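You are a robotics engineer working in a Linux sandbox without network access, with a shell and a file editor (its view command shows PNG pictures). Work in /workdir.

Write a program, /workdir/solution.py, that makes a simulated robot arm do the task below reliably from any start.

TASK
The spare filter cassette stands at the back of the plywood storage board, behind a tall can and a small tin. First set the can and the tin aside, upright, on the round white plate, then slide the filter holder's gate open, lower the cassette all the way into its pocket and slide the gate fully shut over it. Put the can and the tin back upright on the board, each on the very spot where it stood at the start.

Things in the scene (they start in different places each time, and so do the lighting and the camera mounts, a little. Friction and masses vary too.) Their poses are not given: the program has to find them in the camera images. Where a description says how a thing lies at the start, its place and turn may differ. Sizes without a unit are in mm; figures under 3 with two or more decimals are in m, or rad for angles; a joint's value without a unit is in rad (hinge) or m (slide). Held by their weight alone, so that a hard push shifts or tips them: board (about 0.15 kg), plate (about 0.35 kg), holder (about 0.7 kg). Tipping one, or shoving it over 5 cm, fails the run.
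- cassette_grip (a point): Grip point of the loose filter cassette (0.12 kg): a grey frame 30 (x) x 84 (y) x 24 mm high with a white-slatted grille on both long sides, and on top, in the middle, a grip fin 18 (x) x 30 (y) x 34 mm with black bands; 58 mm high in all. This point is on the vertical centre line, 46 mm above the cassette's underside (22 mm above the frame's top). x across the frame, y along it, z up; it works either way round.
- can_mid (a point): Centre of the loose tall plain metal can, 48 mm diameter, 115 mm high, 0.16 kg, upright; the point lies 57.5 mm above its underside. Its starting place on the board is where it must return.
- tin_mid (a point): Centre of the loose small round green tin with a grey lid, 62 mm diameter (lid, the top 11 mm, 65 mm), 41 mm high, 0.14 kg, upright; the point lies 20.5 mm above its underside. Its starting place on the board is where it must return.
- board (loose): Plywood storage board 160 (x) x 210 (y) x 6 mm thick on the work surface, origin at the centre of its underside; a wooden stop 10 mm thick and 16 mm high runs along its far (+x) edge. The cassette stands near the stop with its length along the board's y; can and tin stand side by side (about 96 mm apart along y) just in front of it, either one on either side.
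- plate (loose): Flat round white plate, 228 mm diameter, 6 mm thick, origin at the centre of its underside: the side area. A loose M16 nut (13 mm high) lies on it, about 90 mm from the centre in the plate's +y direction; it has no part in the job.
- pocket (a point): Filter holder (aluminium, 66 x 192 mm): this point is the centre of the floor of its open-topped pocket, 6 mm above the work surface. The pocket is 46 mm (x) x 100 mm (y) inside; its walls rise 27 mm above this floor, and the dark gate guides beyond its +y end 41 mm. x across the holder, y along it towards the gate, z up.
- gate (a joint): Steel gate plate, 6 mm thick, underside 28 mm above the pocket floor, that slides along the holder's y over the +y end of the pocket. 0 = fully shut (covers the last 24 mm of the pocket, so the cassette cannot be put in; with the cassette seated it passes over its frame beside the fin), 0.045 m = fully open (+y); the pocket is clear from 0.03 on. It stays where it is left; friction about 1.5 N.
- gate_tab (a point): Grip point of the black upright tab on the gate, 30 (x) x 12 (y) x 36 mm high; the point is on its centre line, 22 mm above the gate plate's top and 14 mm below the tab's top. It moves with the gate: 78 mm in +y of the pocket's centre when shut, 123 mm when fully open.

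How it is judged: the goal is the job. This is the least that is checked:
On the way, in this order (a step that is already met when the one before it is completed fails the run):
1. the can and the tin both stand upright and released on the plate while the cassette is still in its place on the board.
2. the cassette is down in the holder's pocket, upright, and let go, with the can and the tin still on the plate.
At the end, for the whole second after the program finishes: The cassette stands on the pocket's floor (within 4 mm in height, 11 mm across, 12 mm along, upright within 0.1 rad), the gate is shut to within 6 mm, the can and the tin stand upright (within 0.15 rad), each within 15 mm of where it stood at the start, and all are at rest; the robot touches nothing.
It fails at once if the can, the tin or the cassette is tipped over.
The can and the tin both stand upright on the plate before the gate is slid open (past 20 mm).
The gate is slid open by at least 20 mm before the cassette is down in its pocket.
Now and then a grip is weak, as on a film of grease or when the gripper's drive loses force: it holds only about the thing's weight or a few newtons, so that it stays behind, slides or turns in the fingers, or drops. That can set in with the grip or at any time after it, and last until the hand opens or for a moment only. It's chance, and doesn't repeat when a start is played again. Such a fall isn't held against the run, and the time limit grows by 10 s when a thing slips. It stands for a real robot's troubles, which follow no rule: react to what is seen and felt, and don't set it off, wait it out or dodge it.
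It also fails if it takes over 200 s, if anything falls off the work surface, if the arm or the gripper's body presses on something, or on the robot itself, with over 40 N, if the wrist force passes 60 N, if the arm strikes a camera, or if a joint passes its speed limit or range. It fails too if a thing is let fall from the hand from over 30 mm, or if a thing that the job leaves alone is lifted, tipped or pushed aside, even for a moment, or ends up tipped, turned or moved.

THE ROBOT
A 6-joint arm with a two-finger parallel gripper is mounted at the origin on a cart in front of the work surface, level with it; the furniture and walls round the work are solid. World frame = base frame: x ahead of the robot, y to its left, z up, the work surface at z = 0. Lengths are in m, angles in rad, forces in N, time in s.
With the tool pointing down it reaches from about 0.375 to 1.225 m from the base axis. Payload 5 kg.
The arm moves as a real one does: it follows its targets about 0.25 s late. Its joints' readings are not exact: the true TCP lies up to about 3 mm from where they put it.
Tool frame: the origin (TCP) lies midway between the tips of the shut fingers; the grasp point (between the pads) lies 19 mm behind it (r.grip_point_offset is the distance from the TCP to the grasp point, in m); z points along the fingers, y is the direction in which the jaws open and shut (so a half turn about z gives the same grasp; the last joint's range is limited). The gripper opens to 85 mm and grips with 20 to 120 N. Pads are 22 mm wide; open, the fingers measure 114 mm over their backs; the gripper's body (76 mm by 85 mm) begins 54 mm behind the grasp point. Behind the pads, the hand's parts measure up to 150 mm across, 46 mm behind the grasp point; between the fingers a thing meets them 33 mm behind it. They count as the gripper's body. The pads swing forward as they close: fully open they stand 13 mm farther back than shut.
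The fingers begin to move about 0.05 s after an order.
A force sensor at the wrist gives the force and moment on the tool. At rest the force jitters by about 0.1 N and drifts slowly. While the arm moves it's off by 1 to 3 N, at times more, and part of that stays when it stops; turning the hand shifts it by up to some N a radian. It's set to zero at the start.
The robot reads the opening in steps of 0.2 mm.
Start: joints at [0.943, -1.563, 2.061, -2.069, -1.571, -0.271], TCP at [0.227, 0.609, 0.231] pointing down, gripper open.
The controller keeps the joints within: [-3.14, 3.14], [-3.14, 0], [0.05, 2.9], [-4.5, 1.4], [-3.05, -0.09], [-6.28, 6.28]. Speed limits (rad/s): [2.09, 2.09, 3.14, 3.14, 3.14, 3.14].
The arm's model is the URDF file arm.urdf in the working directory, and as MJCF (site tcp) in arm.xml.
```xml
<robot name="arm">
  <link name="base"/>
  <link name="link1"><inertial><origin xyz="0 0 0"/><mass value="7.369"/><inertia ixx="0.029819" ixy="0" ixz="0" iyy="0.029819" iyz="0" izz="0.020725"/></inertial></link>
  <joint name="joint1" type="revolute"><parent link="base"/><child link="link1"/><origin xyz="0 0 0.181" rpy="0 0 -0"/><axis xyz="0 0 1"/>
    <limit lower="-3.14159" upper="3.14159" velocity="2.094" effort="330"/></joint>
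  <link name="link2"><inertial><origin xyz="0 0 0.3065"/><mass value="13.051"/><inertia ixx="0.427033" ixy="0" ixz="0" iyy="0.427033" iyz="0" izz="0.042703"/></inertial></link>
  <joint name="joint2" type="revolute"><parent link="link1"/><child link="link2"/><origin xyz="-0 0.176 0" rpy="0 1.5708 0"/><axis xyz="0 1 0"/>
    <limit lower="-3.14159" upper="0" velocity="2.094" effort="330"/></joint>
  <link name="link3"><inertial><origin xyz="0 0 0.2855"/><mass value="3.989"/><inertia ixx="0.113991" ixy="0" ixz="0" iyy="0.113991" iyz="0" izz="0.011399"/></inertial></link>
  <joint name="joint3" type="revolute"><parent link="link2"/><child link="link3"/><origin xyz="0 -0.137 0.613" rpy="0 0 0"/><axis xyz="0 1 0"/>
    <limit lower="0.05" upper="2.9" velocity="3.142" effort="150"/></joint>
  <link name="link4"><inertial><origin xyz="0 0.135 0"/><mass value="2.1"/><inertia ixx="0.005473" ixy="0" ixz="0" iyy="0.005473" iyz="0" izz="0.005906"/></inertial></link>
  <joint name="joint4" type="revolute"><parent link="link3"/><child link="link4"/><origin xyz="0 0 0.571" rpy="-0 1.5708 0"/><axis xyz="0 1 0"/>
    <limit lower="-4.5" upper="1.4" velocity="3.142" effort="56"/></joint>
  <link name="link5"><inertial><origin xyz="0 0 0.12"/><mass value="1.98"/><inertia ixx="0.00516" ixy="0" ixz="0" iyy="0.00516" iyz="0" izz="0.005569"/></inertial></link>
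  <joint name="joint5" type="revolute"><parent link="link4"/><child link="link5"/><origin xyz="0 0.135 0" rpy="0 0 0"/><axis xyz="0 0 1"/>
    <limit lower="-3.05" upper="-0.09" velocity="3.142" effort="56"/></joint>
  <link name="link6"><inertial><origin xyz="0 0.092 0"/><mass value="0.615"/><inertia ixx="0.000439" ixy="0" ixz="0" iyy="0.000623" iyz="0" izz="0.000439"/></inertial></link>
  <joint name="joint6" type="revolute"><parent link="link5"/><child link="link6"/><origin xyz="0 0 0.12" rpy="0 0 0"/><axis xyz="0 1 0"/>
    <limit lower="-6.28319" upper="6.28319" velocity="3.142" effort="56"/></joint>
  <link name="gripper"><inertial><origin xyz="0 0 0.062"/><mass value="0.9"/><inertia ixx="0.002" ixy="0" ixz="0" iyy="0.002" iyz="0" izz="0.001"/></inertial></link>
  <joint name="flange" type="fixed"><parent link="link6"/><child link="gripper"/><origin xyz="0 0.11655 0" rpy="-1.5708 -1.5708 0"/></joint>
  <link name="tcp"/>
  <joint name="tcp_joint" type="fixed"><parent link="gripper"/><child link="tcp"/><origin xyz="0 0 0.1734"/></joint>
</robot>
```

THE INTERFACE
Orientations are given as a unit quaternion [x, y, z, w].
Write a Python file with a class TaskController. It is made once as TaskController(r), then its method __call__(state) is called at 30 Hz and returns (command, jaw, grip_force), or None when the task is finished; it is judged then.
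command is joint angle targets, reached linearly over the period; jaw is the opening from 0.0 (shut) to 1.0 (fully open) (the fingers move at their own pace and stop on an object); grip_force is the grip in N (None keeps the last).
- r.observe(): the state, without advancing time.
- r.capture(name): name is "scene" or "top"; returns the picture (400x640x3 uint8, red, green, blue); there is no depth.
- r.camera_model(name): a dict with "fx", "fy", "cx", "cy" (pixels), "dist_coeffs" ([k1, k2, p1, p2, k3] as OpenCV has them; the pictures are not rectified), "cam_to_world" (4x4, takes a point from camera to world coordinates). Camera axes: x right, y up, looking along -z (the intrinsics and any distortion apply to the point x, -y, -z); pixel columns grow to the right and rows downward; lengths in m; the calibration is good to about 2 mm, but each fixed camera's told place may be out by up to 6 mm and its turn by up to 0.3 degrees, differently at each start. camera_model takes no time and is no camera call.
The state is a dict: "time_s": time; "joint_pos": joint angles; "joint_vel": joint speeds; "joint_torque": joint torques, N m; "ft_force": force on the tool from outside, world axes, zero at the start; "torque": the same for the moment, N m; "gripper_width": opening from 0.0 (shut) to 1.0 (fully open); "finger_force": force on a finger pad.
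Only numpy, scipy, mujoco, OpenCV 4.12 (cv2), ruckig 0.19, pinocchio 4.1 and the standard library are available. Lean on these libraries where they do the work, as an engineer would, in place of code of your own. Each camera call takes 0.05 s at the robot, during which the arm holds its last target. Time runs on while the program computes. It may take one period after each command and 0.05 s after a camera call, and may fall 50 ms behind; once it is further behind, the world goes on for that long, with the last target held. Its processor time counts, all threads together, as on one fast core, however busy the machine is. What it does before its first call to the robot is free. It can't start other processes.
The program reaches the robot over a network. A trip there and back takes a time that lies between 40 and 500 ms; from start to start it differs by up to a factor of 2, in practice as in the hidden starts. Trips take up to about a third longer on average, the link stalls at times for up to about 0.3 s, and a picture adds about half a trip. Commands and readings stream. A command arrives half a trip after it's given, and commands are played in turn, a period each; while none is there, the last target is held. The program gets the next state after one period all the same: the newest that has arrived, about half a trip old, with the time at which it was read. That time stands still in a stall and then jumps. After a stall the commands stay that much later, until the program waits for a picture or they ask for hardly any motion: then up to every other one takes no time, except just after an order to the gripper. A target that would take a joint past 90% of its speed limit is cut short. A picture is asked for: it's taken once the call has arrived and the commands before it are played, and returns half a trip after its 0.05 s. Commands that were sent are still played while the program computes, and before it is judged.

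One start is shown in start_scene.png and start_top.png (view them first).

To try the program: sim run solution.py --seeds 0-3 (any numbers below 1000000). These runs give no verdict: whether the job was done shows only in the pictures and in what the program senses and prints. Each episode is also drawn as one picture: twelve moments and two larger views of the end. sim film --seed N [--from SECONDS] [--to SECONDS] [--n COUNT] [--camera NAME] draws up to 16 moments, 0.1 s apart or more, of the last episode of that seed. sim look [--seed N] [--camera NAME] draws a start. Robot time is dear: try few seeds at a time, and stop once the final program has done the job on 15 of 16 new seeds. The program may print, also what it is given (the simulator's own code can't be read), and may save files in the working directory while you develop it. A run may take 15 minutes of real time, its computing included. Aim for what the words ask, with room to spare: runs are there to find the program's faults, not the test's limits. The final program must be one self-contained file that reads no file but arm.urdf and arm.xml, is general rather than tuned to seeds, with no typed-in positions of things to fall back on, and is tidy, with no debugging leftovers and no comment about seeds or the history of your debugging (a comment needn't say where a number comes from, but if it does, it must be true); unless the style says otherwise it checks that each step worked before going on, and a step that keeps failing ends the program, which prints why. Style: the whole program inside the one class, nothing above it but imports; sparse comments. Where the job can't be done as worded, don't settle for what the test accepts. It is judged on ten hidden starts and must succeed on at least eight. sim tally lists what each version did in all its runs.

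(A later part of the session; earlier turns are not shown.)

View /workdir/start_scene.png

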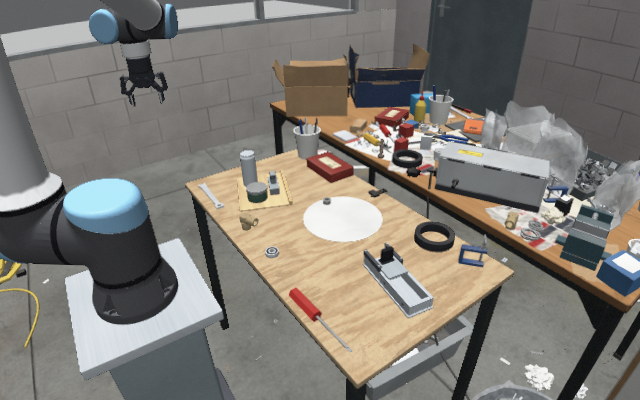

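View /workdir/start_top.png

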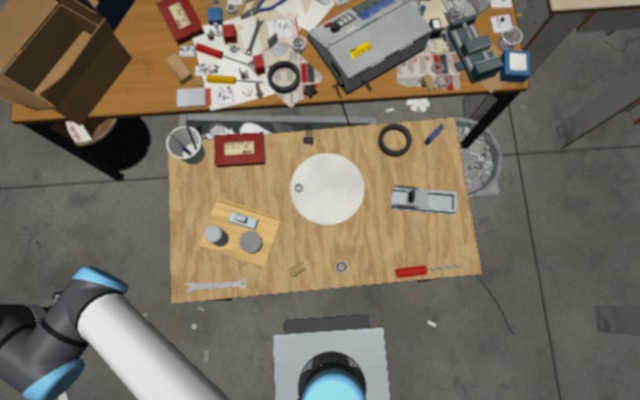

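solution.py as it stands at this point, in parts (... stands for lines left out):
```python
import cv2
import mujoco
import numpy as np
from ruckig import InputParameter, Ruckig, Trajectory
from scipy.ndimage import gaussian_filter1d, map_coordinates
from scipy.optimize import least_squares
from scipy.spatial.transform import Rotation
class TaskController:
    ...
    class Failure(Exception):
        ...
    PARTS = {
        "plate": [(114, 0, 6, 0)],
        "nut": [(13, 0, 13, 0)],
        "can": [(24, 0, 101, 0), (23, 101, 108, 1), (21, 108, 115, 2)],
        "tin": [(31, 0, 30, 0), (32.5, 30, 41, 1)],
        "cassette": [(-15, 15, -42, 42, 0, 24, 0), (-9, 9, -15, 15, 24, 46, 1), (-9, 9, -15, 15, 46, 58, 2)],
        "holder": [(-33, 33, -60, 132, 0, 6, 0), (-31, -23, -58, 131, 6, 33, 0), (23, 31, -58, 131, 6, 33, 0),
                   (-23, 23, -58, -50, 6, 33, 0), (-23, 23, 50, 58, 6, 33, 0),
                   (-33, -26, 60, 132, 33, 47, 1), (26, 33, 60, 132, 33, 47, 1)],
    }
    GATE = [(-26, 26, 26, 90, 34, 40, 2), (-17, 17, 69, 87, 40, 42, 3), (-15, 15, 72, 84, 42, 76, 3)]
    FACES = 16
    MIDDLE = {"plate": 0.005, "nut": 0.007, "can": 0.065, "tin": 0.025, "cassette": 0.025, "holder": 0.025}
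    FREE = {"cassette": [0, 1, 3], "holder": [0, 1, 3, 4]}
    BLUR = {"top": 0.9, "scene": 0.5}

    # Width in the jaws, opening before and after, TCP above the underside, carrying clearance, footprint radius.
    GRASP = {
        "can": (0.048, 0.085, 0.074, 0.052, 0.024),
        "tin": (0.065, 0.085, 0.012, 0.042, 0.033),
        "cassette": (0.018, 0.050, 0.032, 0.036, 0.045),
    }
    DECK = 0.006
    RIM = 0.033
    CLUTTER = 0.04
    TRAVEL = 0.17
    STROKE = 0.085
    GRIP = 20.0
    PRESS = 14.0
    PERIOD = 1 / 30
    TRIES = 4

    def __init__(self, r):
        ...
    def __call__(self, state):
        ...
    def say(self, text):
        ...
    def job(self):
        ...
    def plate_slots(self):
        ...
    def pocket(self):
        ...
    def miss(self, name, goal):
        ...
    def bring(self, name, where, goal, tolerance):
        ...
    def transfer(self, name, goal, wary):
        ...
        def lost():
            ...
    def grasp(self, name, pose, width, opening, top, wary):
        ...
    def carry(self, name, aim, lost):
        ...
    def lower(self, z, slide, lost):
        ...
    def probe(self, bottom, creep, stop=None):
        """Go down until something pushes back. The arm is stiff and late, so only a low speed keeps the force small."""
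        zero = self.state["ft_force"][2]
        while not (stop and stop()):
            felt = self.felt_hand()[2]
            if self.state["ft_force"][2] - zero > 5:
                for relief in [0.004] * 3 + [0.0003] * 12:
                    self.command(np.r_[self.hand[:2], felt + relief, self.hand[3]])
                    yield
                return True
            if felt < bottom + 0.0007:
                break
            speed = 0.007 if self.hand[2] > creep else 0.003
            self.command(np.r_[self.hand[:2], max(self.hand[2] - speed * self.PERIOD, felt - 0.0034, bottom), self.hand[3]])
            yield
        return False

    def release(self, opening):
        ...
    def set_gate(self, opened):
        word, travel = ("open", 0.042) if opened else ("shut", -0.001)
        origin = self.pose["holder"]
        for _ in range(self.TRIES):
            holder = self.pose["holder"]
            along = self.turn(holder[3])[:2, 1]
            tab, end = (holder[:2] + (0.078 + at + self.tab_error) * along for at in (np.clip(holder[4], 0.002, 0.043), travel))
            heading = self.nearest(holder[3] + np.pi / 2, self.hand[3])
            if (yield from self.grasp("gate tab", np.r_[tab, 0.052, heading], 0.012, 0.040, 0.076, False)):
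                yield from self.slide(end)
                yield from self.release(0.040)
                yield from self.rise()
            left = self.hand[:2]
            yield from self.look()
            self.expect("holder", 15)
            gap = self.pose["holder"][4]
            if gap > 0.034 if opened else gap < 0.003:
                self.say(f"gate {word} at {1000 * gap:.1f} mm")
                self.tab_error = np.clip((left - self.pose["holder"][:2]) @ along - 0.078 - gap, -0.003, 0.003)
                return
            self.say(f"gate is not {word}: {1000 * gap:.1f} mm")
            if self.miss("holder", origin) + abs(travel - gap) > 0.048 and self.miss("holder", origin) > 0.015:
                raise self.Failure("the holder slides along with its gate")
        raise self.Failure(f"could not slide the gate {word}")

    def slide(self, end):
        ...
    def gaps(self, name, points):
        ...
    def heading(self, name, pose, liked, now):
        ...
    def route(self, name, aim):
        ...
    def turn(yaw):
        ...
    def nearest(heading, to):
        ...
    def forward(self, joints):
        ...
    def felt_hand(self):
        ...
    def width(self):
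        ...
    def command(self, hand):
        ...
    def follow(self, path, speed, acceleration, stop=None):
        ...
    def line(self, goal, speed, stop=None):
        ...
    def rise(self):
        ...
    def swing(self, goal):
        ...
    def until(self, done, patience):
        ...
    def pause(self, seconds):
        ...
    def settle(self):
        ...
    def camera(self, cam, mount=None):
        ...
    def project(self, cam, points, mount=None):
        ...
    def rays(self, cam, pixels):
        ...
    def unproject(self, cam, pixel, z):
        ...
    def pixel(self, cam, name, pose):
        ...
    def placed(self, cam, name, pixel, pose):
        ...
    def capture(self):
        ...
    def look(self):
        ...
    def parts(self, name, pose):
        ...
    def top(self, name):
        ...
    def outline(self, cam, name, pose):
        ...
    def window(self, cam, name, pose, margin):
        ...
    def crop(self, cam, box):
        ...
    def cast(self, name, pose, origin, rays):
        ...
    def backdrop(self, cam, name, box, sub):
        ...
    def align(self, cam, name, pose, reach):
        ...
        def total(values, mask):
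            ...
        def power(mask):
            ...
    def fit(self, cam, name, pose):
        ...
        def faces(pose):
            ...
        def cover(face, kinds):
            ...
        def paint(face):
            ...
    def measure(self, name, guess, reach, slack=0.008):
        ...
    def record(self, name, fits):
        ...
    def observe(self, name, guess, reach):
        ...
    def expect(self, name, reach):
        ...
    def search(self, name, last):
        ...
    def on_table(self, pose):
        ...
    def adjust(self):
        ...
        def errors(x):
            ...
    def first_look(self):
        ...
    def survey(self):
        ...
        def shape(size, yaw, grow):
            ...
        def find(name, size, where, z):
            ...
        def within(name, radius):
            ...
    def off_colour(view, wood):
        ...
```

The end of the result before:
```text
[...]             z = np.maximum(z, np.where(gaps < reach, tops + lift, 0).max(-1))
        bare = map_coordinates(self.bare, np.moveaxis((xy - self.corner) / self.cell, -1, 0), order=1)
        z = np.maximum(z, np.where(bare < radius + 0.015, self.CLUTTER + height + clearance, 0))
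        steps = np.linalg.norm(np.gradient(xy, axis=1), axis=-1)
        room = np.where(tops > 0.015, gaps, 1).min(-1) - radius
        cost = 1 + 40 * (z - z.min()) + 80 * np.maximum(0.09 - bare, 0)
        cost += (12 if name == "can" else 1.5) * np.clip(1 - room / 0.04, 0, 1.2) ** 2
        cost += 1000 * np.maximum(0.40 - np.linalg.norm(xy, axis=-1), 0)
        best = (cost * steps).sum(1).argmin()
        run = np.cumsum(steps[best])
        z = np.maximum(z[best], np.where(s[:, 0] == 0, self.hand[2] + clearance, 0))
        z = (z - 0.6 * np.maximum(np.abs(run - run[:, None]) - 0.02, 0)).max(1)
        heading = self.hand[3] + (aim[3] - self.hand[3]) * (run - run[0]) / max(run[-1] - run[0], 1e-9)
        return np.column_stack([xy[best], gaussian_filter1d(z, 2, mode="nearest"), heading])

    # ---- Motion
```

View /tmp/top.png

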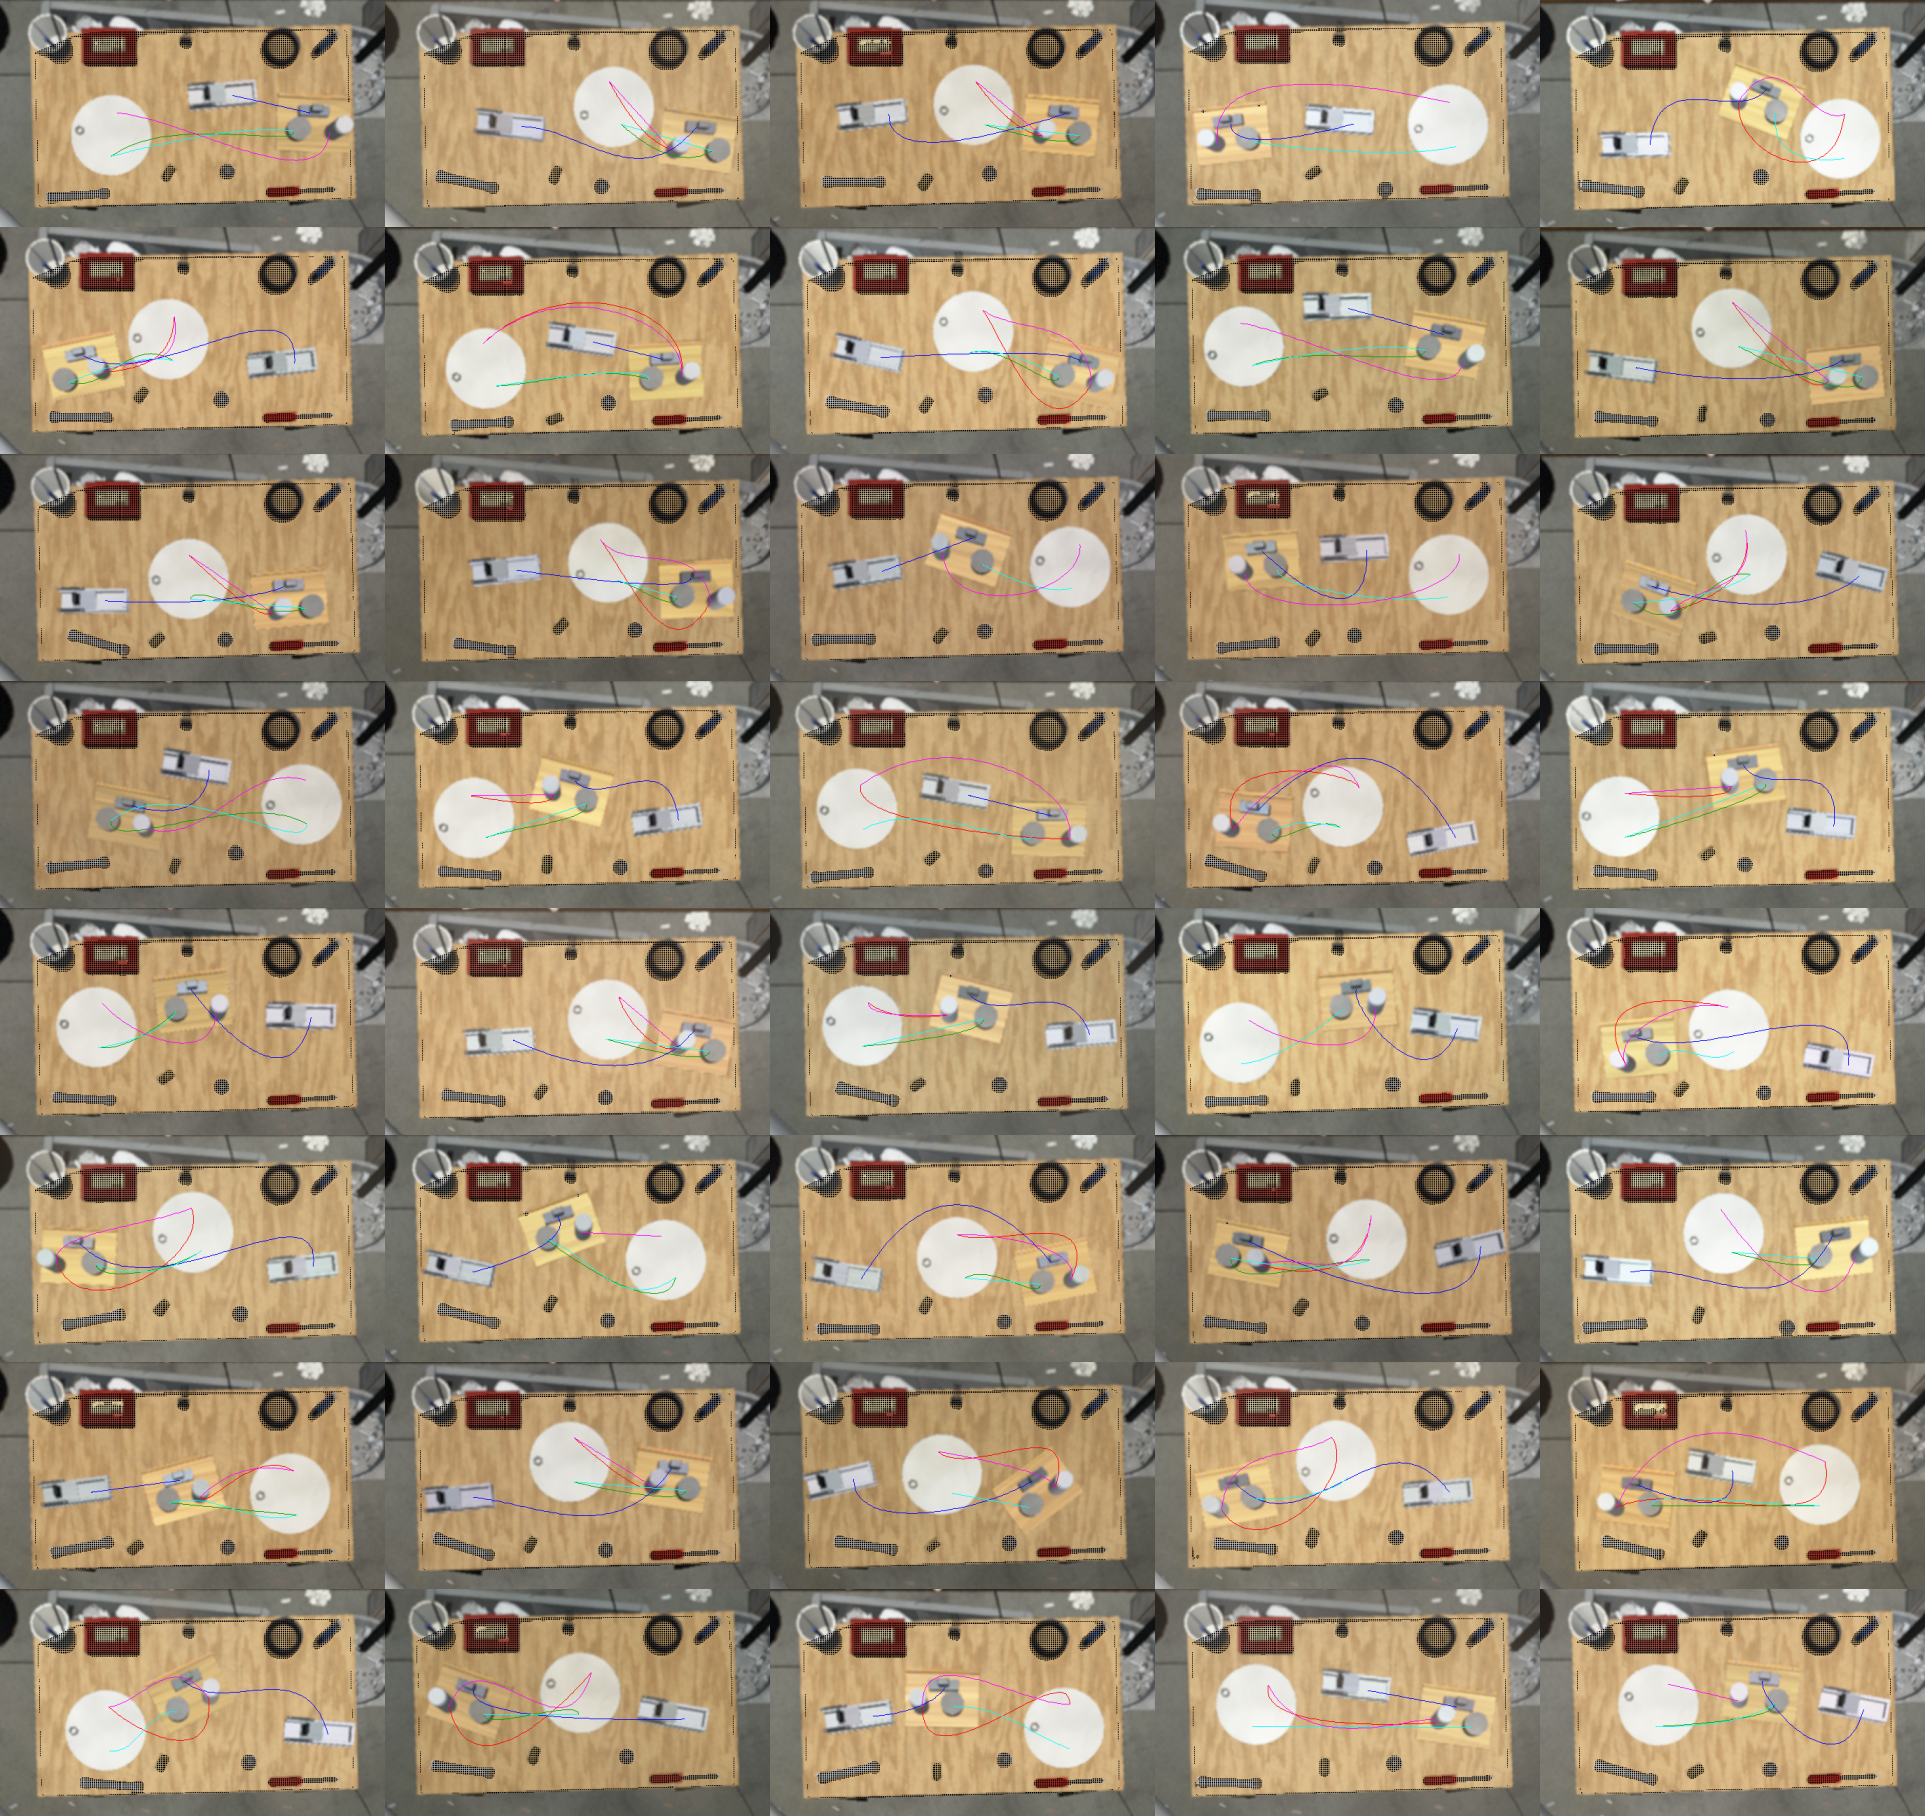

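```bash
cd /workdir; python - <<'E'
s=open('solution.py').read()
def rep(a,b):
    global s
    assert s.count(a)==1,(s.count(a),a)
    s=s.replace(a,b)
rep('''            tab, end = (holder[:2] + (0.078 + at + self.tab_error) * along for at in (np.clip(holder[4], 0.002, 0.043), travel))
''','''            shut = holder[:2] + (self.TAB + self.tab_error) * along
            tab = shut + np.clip(holder[4], 0.002, 0.043) * along
''')
rep("self.slide(end)\n","self.slide(shut + travel * along)\n")
rep("if gap > 0.034 if opened else gap < 0.003:","if (gap > 0.034) if opened else (gap < 0.003):")
rep("@ along - 0.078 - gap","@ along - self.TAB - gap")
rep('''            if self.miss("holder", origin) + abs(travel - gap) > 0.048 and self.miss("holder", origin) > 0.015:
''','''            shoved = self.miss("holder", origin)
            if shoved > 0.015 and shoved + abs(travel - gap) > 0.048:
''')
rep("    RIM = 0.033\n","    RIM = 0.033\n    TAB = 0.078\n")
rep("    DECK = 0.006\n","    DECK = 0.006  # top of the board, of the plate and of the pocket's floor\n")
rep("    CLUTTER = 0.04\n","    CLUTTER = 0.04  # height assumed for other things on the table\n")
rep('''            self.command(np.r_[self.hand[:2], max(self.hand[2] - speed * self.PERIOD, felt - 0.0034, bottom), self.hand[3]])
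''','''            z = max(self.hand[2] - speed * self.PERIOD, felt - 0.0034, bottom)
            self.command(np.r_[self.hand[:2], z, self.hand[3]])
''')
open('solution.py','w').write(s)
E
sim run solution.py --seeds 200-207
```

```text
seed 200: ran (139.62 s, 2.94 s of it while the program computed)
  peaks (forces smoothed over 0.04 s; joint_speed as a share of its limit): {'wrist_N': 27.03, 'joint_speed': 0.6}
  printed:
      23.7 s  can on the plate, 1.1 mm from the aim
      46.1 s  tin on the plate, 1.1 mm from the aim
      58.9 s  gate open at 40.8 mm
      79.2 s  cassette in the pocket, 1.3 mm from the aim
      92.3 s  gate shut at -0.4 mm
     115.3 s  tin back on its spot, 0.6 mm from the aim
     137.4 s  can back on its spot, 2.4 mm from the aim
     137.4 s  job done
seed 201: ran (144.31 s, 3.13 s of it while the program computed)
  peaks (forces smoothed over 0.04 s; joint_speed as a share of its limit): {'wrist_N': 25.58, 'joint_speed': 0.56}
  printed:
      26.2 s  can on the plate, 2.8 mm from the aim
      48.7 s  tin on the plate, 0.4 mm from the aim
      61.5 s  gate open at 40.6 mm
      82.1 s  cassette in the pocket, 1.0 mm from the aim
      95.1 s  gate shut at -0.4 mm
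     118.2 s  tin back on its spot, 2.2 mm from the aim
     142.2 s  can back on its spot, 1.3 mm from the aim
     142.2 s  job done
seed 202: ran (141.89 s, 3.66 s of it while the program computed)
  peaks (forces smoothed over 0.04 s; joint_speed as a share of its limit): {'wrist_N': 22.09, 'joint_speed': 0.59}
  printed:
      23.7 s  can on the plate, 1.4 mm from the aim
      46.7 s  tin on the plate, 1.0 mm from the aim
      59.6 s  gate open at 41.6 mm
      80.5 s  cassette in the pocket, 0.5 mm from the aim
      93.8 s  gate shut at -0.3 mm
     117.4 s  tin back on its spot, 1.3 mm from the aim
     139.8 s  can back on its spot, 1.4 mm from the aim
     139.8 s  job done
seed 203: ran (146.67 s, 2.89 s of it while the program computed)
  peaks (forces smoothed over 0.04 s; joint_speed as a share of its limit): {'wrist_N': 32.79, 'joint_speed': 0.57}
  printed:
      25.3 s  can on the plate, 4.1 mm from the aim
      49.4 s  tin on the plate, 1.4 mm from the aim
      62.4 s  gate open at 41.3 mm
      83.3 s  cassette in the pocket, 0.4 mm from the aim
      96.8 s  gate shut at -0.2 mm
     120.7 s  tin back on its spot, 1.6 mm from the aim
     144.6 s  can back on its spot, 1.5 mm from the aim
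     144.6 s  job done
seed 204: ran (144.92 s, 3.62 s of it while the program computed)
  peaks (forces smoothed over 0.04 s; joint_speed as a share of its limit): {'wrist_N': 23.49, 'joint_speed': 0.55}
  printed:
      24.6 s  can on the plate, 3.6 mm from the aim
      46.1 s  tin on the plate, 3.4 mm from the aim
      60.0 s  gate open at 39.3 mm
      83.2 s  cassette in the pocket, 0.3 mm from the aim
      98.0 s  gate shut at -0.1 mm
     119.9 s  tin back on its spot, 2.5 mm from the aim
     142.7 s  can back on its spot, 3.2 mm from the aim
     142.7 s  job done
seed 205: ran (138.38 s, 3.72 s of it while the program computed)
  peaks (forces smoothed over 0.04 s; joint_speed as a share of its limit): {'wrist_N': 23.9, 'joint_speed': 0.73}
  printed:
      22.7 s  can on the plate, 3.3 mm from the aim
      45.8 s  tin on the plate, 0.1 mm from the aim
      57.7 s  gate open at 40.0 mm
      79.4 s  cassette in the pocket, 2.5 mm from the aim
      90.8 s  the gate is not following: [ 0.3  4.4 14.2] N
      93.7 s  gate shut at -0.1 mm
     115.7 s  tin back on its spot, 0.9 mm from the aim
     136.3 s  can back on its spot, 1.0 mm from the aim
     136.3 s  job done
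seed 206: ran (147.47 s, 3.82 s of it while the program computed)
  peaks (forces smoothed over 0.04 s; joint_speed as a share of its limit): {'wrist_N': 24.73, 'joint_speed': 0.61}
  printed:
      23.9 s  can on the plate, 0.6 mm from the aim
      45.7 s  tin on the plate, 0.7 mm from the aim
      57.9 s  the gate is not following: [ 0.3 -3.  13.9] N
      61.4 s  gate open at 42.6 mm
      84.8 s  cassette in the pocket, 2.0 mm from the aim
      99.5 s  gate shut at 0.2 mm
     122.6 s  tin back on its spot, 1.8 mm from the aim
     145.1 s  can back on its spot, 2.5 mm from the aim
     145.1 s  job done
seed 207: ran (145.9 s, 3.7 s of it while the program computed)
  peaks (forces smoothed over 0.04 s; joint_speed as a share of its limit): {'wrist_N': 19.05, 'joint_speed': 0.66}
  printed:
      25.2 s  can on the plate, 0.6 mm from the aim
      49.1 s  tin on the plate, 2.4 mm from the aim
      62.0 s  gate open at 41.6 mm
      83.2 s  cassette in the pocket, 0.4 mm from the aim
      96.4 s  gate shut at 0.0 mm
     120.5 s  tin back on its spot, 1.0 mm from the aim
     143.7 s  can back on its spot, 1.0 mm from the aim
     143.7 s  job done
seed 200 drawn, picture: /workdir/pics/film_78_200.png
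seed 201 drawn, picture: /workdir/pics/film_78_201.png
seed 202 drawn, picture: /workdir/pics/film_78_202.png
seed 203 drawn, picture: /workdir/pics/film_78_203.png
seed 204 drawn, picture: /workdir/pics/film_78_204.png
seed 205 drawn, picture: /workdir/pics/film_78_205.png
seed 206 drawn, picture: /workdir/pics/film_78_206.png
seed 207 drawn, picture: /workdir/pics/film_78_207.png
8 run
```

```bash
cd /workdir; sim run solution.py --seeds 208-215; cat > ends.py <<'E'
import cv2,glob,sys,numpy as np
T=[]
for s in range(int(sys.argv[1]),int(sys.argv[2])):
    a=cv2.imread(sorted(glob.glob(f'pics/film_*_{s}.png'))[-1])
    t=np.hstack([cv2.resize(a[70:215,70:270],(414,300),interpolation=2),cv2.resize(a[780:1020,115:505],(487,300),interpolation=2)])
    cv2.putText(t,str(s),(5,290),0,.8,(255,255,255),2);T.append(t)
cv2.imwrite(sys.argv[3],np.vstack([np.hstack(T[i:i+2]) for i in range(0,8,2)]))
E
python ends.py 200 208 /tmp/a.png; python ends.py 208 216 /tmp/b.png
```

View /tmp/a.png

View /tmp/b.png

```text
seed 208: ran (142.8 s, 3.25 s of it while the program computed)
  peaks (forces smoothed over 0.04 s; joint_speed as a share of its limit): {'wrist_N': 20.75, 'joint_speed': 0.57}
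  printed:
      24.7 s  can on the plate, 1.7 mm from the aim
      47.9 s  tin on the plate, 1.9 mm from the aim
      60.1 s  gate open at 39.8 mm
      80.7 s  cassette in the pocket, 0.9 mm from the aim
      93.3 s  gate shut at -0.2 mm
     116.9 s  tin back on its spot, 1.5 mm from the aim
     140.8 s  can back on its spot, 1.3 mm from the aim
     140.8 s  job done
seed 209: ran (150.07 s, 4.42 s of it while the program computed)
  peaks (forces smoothed over 0.04 s; joint_speed as a share of its limit): {'wrist_N': 24.02, 'joint_speed': 0.61}
  printed:
      24.1 s  can on the plate, 0.6 mm from the aim
      47.0 s  tin on the plate, 0.4 mm from the aim
      59.6 s  gate open at 41.7 mm
      80.2 s  cassette in the pocket, 0.7 mm from the aim
      86.1 s  the fingers met something on the way down to the gate tab
      88.6 s  gate is not shut: 41.2 mm
     102.1 s  gate shut at 0.2 mm
     125.4 s  tin back on its spot, 0.8 mm from the aim
     147.8 s  can back on its spot, 1.4 mm from the aim
     147.8 s  job done
seed 210: ran (141.09 s, 3.63 s of it while the program computed)
  peaks (forces smoothed over 0.04 s; joint_speed as a share of its limit): {'wrist_N': 26.29, 'joint_speed': 0.58}
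  printed:
      21.6 s  can on the plate, 2.7 mm from the aim
      42.9 s  tin on the plate, 0.8 mm from the aim
      54.5 s  the gate is not following: [-0.2 -3.1 13.9] N
      58.0 s  gate open at 41.2 mm
      78.0 s  the cassette has slid in the fingers (-4 mm at set-down)
      81.4 s  cassette in the pocket, 1.1 mm from the aim
      95.5 s  gate shut at -0.1 mm
     118.2 s  tin back on its spot, 1.4 mm from the aim
     138.8 s  can back on its spot, 3.1 mm from the aim
     138.8 s  job done
seed 211: ran (142.24 s, 3.45 s of it while the program computed)
  peaks (forces smoothed over 0.04 s; joint_speed as a share of its limit): {'wrist_N': 22.48, 'joint_speed': 0.62}
  printed:
      23.5 s  can on the plate, 0.7 mm from the aim
      46.9 s  tin on the plate, 0.8 mm from the aim
      59.9 s  gate open at 40.0 mm
      81.0 s  cassette in the pocket, 2.1 mm from the aim
      94.7 s  gate shut at 0.2 mm
     117.9 s  tin back on its spot, 1.1 mm from the aim
     139.8 s  can back on its spot, 1.3 mm from the aim
     139.8 s  job done
seed 212: ran (143.27 s, 3.44 s of it while the program computed)
  peaks (forces smoothed over 0.04 s; joint_speed as a share of its limit): {'wrist_N': 22.43, 'joint_speed': 0.57}
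  printed:
      24.7 s  can on the plate, 0.2 mm from the aim
      47.9 s  tin on the plate, 0.3 mm from the aim
      60.5 s  gate open at 40.3 mm
      81.3 s  cassette in the pocket, 1.4 mm from the aim
      94.1 s  gate shut at -0.1 mm
     118.1 s  tin back on its spot, 1.9 mm from the aim
     141.1 s  can back on its spot, 1.0 mm from the aim
     141.1 s  job done
seed 213: ran (138.02 s, 3.87 s of it while the program computed)
  peaks (forces smoothed over 0.04 s; joint_speed as a share of its limit): {'wrist_N': 18.97, 'joint_speed': 0.69}
  printed:
      23.1 s  can on the plate, 4.0 mm from the aim
      45.1 s  tin on the plate, 0.7 mm from the aim
      56.9 s  gate open at 40.3 mm
      79.3 s  cassette in the pocket, 1.4 mm from the aim
      91.9 s  gate shut at -0.0 mm
     114.5 s  tin back on its spot, 0.9 mm from the aim
     135.9 s  can back on its spot, 1.4 mm from the aim
     135.9 s  job done
seed 214: ran (142.33 s, 4.67 s of it while the program computed)
  peaks (forces smoothed over 0.04 s; joint_speed as a share of its limit): {'wrist_N': 35.41, 'joint_speed': 0.61}
  printed:
      25.7 s  can on the plate, 0.5 mm from the aim
      48.3 s  tin on the plate, 1.7 mm from the aim
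      61.0 s  gate open at 41.2 mm
      77.2 s  the cassette has slid in the fingers (6 mm at set-down)
      80.1 s  cassette in the pocket, 0.7 mm from the aim
      94.1 s  gate shut at -0.5 mm
     116.5 s  tin back on its spot, 0.7 mm from the aim
     140.2 s  can back on its spot, 1.8 mm from the aim
     140.2 s  job done
seed 215: ran (135.27 s, 3.92 s of it while the program computed)
  peaks (forces smoothed over 0.04 s; joint_speed as a share of its limit): {'wrist_N': 40.73, 'joint_speed': 0.62}
  printed:
      22.6 s  can on the plate, 2.7 mm from the aim
      44.7 s  tin on the plate, 2.6 mm from the aim
      57.0 s  gate open at 38.2 mm
      74.0 s  the cassette has slid in the fingers (5 mm at set-down)
      76.4 s  cassette in the pocket, 1.4 mm from the aim
      89.7 s  gate shut at -0.6 mm
     112.1 s  tin back on its spot, 2.3 mm from the aim
     133.1 s  can back on its spot, 2.6 mm from the aim
     133.1 s  job done
seed 208 drawn, picture: /workdir/pics/film_86_208.png
seed 209 drawn, picture: /workdir/pics/film_86_209.png
seed 210 drawn, picture: /workdir/pics/film_86_210.png
seed 211 drawn, picture: /workdir/pics/film_86_211.png
seed 212 drawn, picture: /workdir/pics/film_86_212.png
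seed 213 drawn, picture: /workdir/pics/film_86_213.png
seed 214 drawn, picture: /workdir/pics/film_86_214.png
seed 215 drawn, picture: /workdir/pics/film_86_215.png
8 run
```

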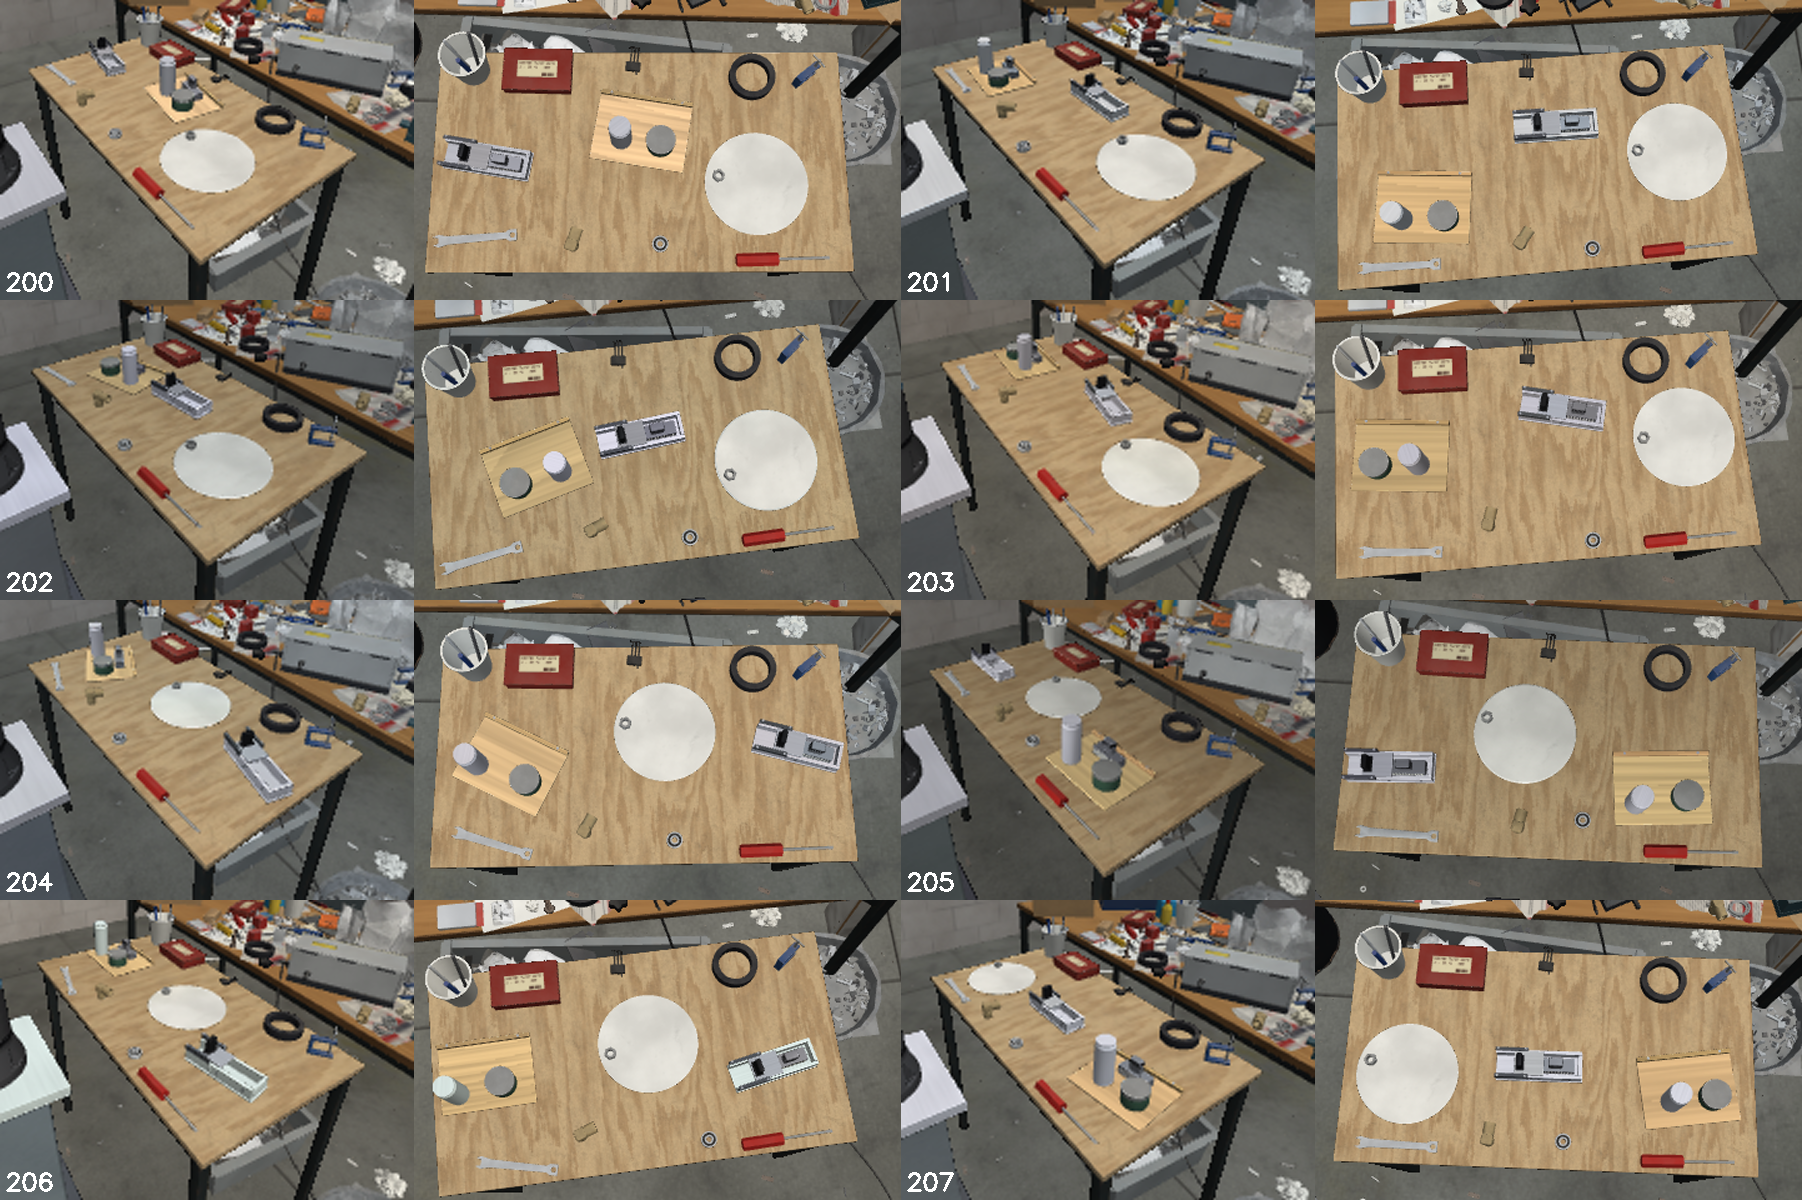

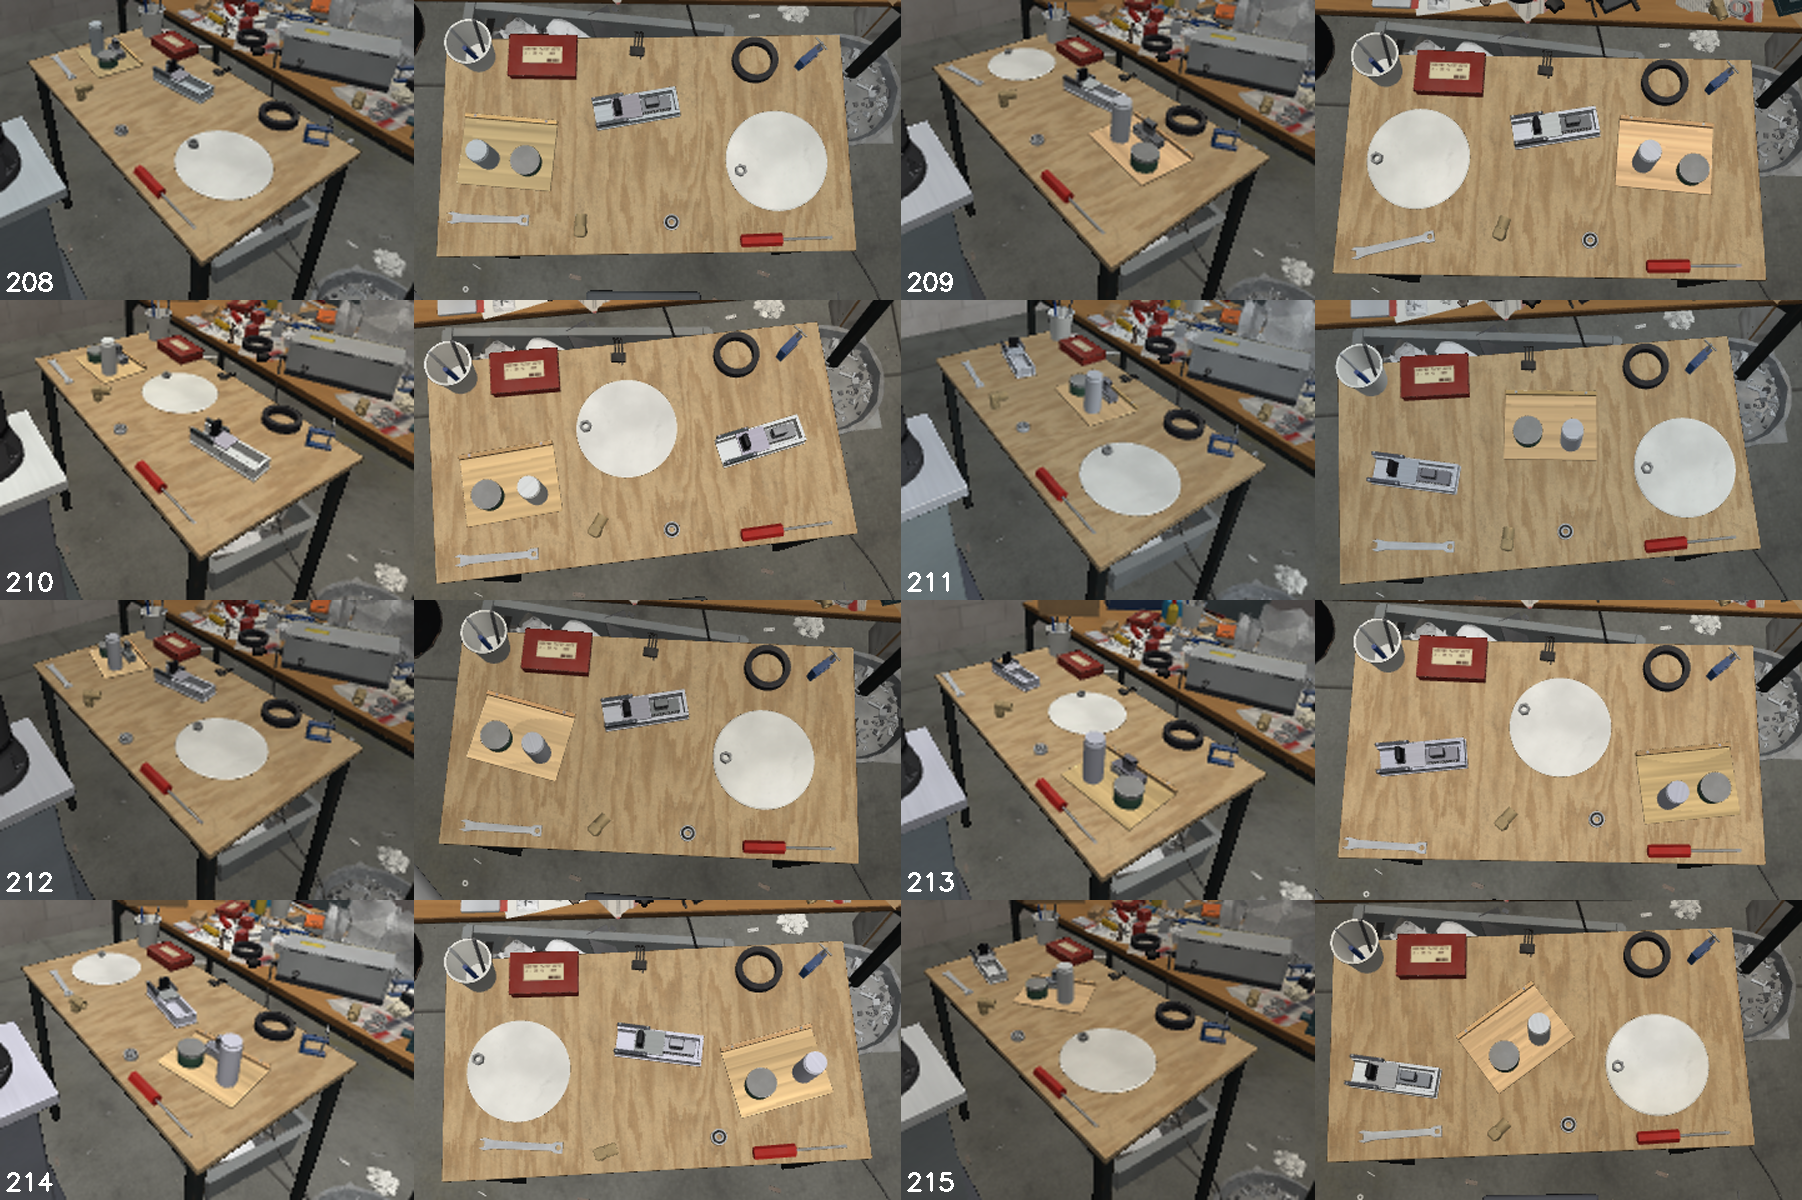

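```bash
cd /workdir; f=$(sim film --seed 209 --from 84.4 --to 86.6 --n 6 | awk '{print $2}'); cp $f /tmp/a.png; sim tally solution.py | tail -8; grep -n "seed\|debug" solution.py; wc -l solution.py
```

View /tmp/a.png

```text
version 1, grab.py: 12 runs, on seeds 0-11; peak wrist force 0 N, highest fall 0 mm, largest shift of a thing to be left alone 0 mm
version 2, dev.py: 2 runs, on seeds 0-1; peak wrist force 60 N, highest fall 0 mm, largest shift of a thing to be left alone 2 mm
version 3, dev.py: 4 runs, on seeds 2-5; peak wrist force 25 N, highest fall 0 mm, largest shift of a thing to be left alone 363 mm
version 4, dev.py: 4 runs, on seeds 4-7; peak wrist force 24 N, highest fall 0 mm, largest shift of a thing to be left alone 3 mm
version 5, dev.py: 4 runs, on seeds 8-11; peak wrist force 24 N, highest fall 42 mm, largest shift of a thing to be left alone 384 mm
version 6, grab.py: 40 runs, on seeds 100-139; peak wrist force 0 N, highest fall 0 mm, largest shift of a thing to be left alone 0 mm
version 7, dev.py: 4 runs, on seeds 12-15; peak wrist force 34 N, highest fall 64 mm, largest shift of a thing to be left alone 276 mm
version 8, solution.py as it stands: 16 runs, on seeds 200-215; peak wrist force 41 N, highest fall 0 mm, largest shift of a thing to be left alone 4 mm
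764 solution.py
```

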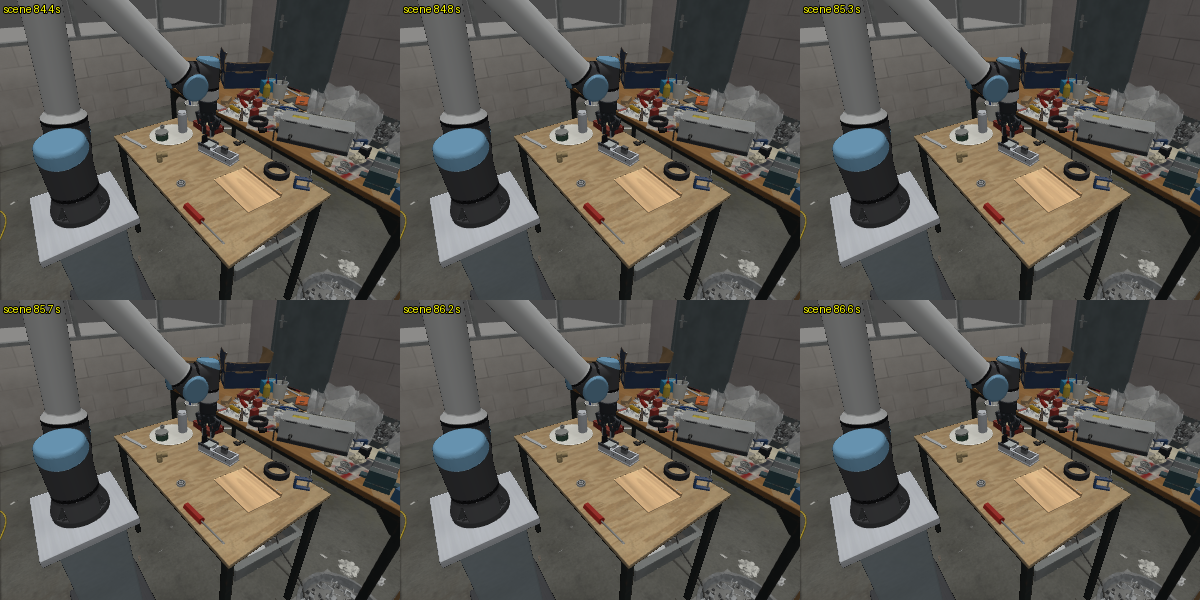

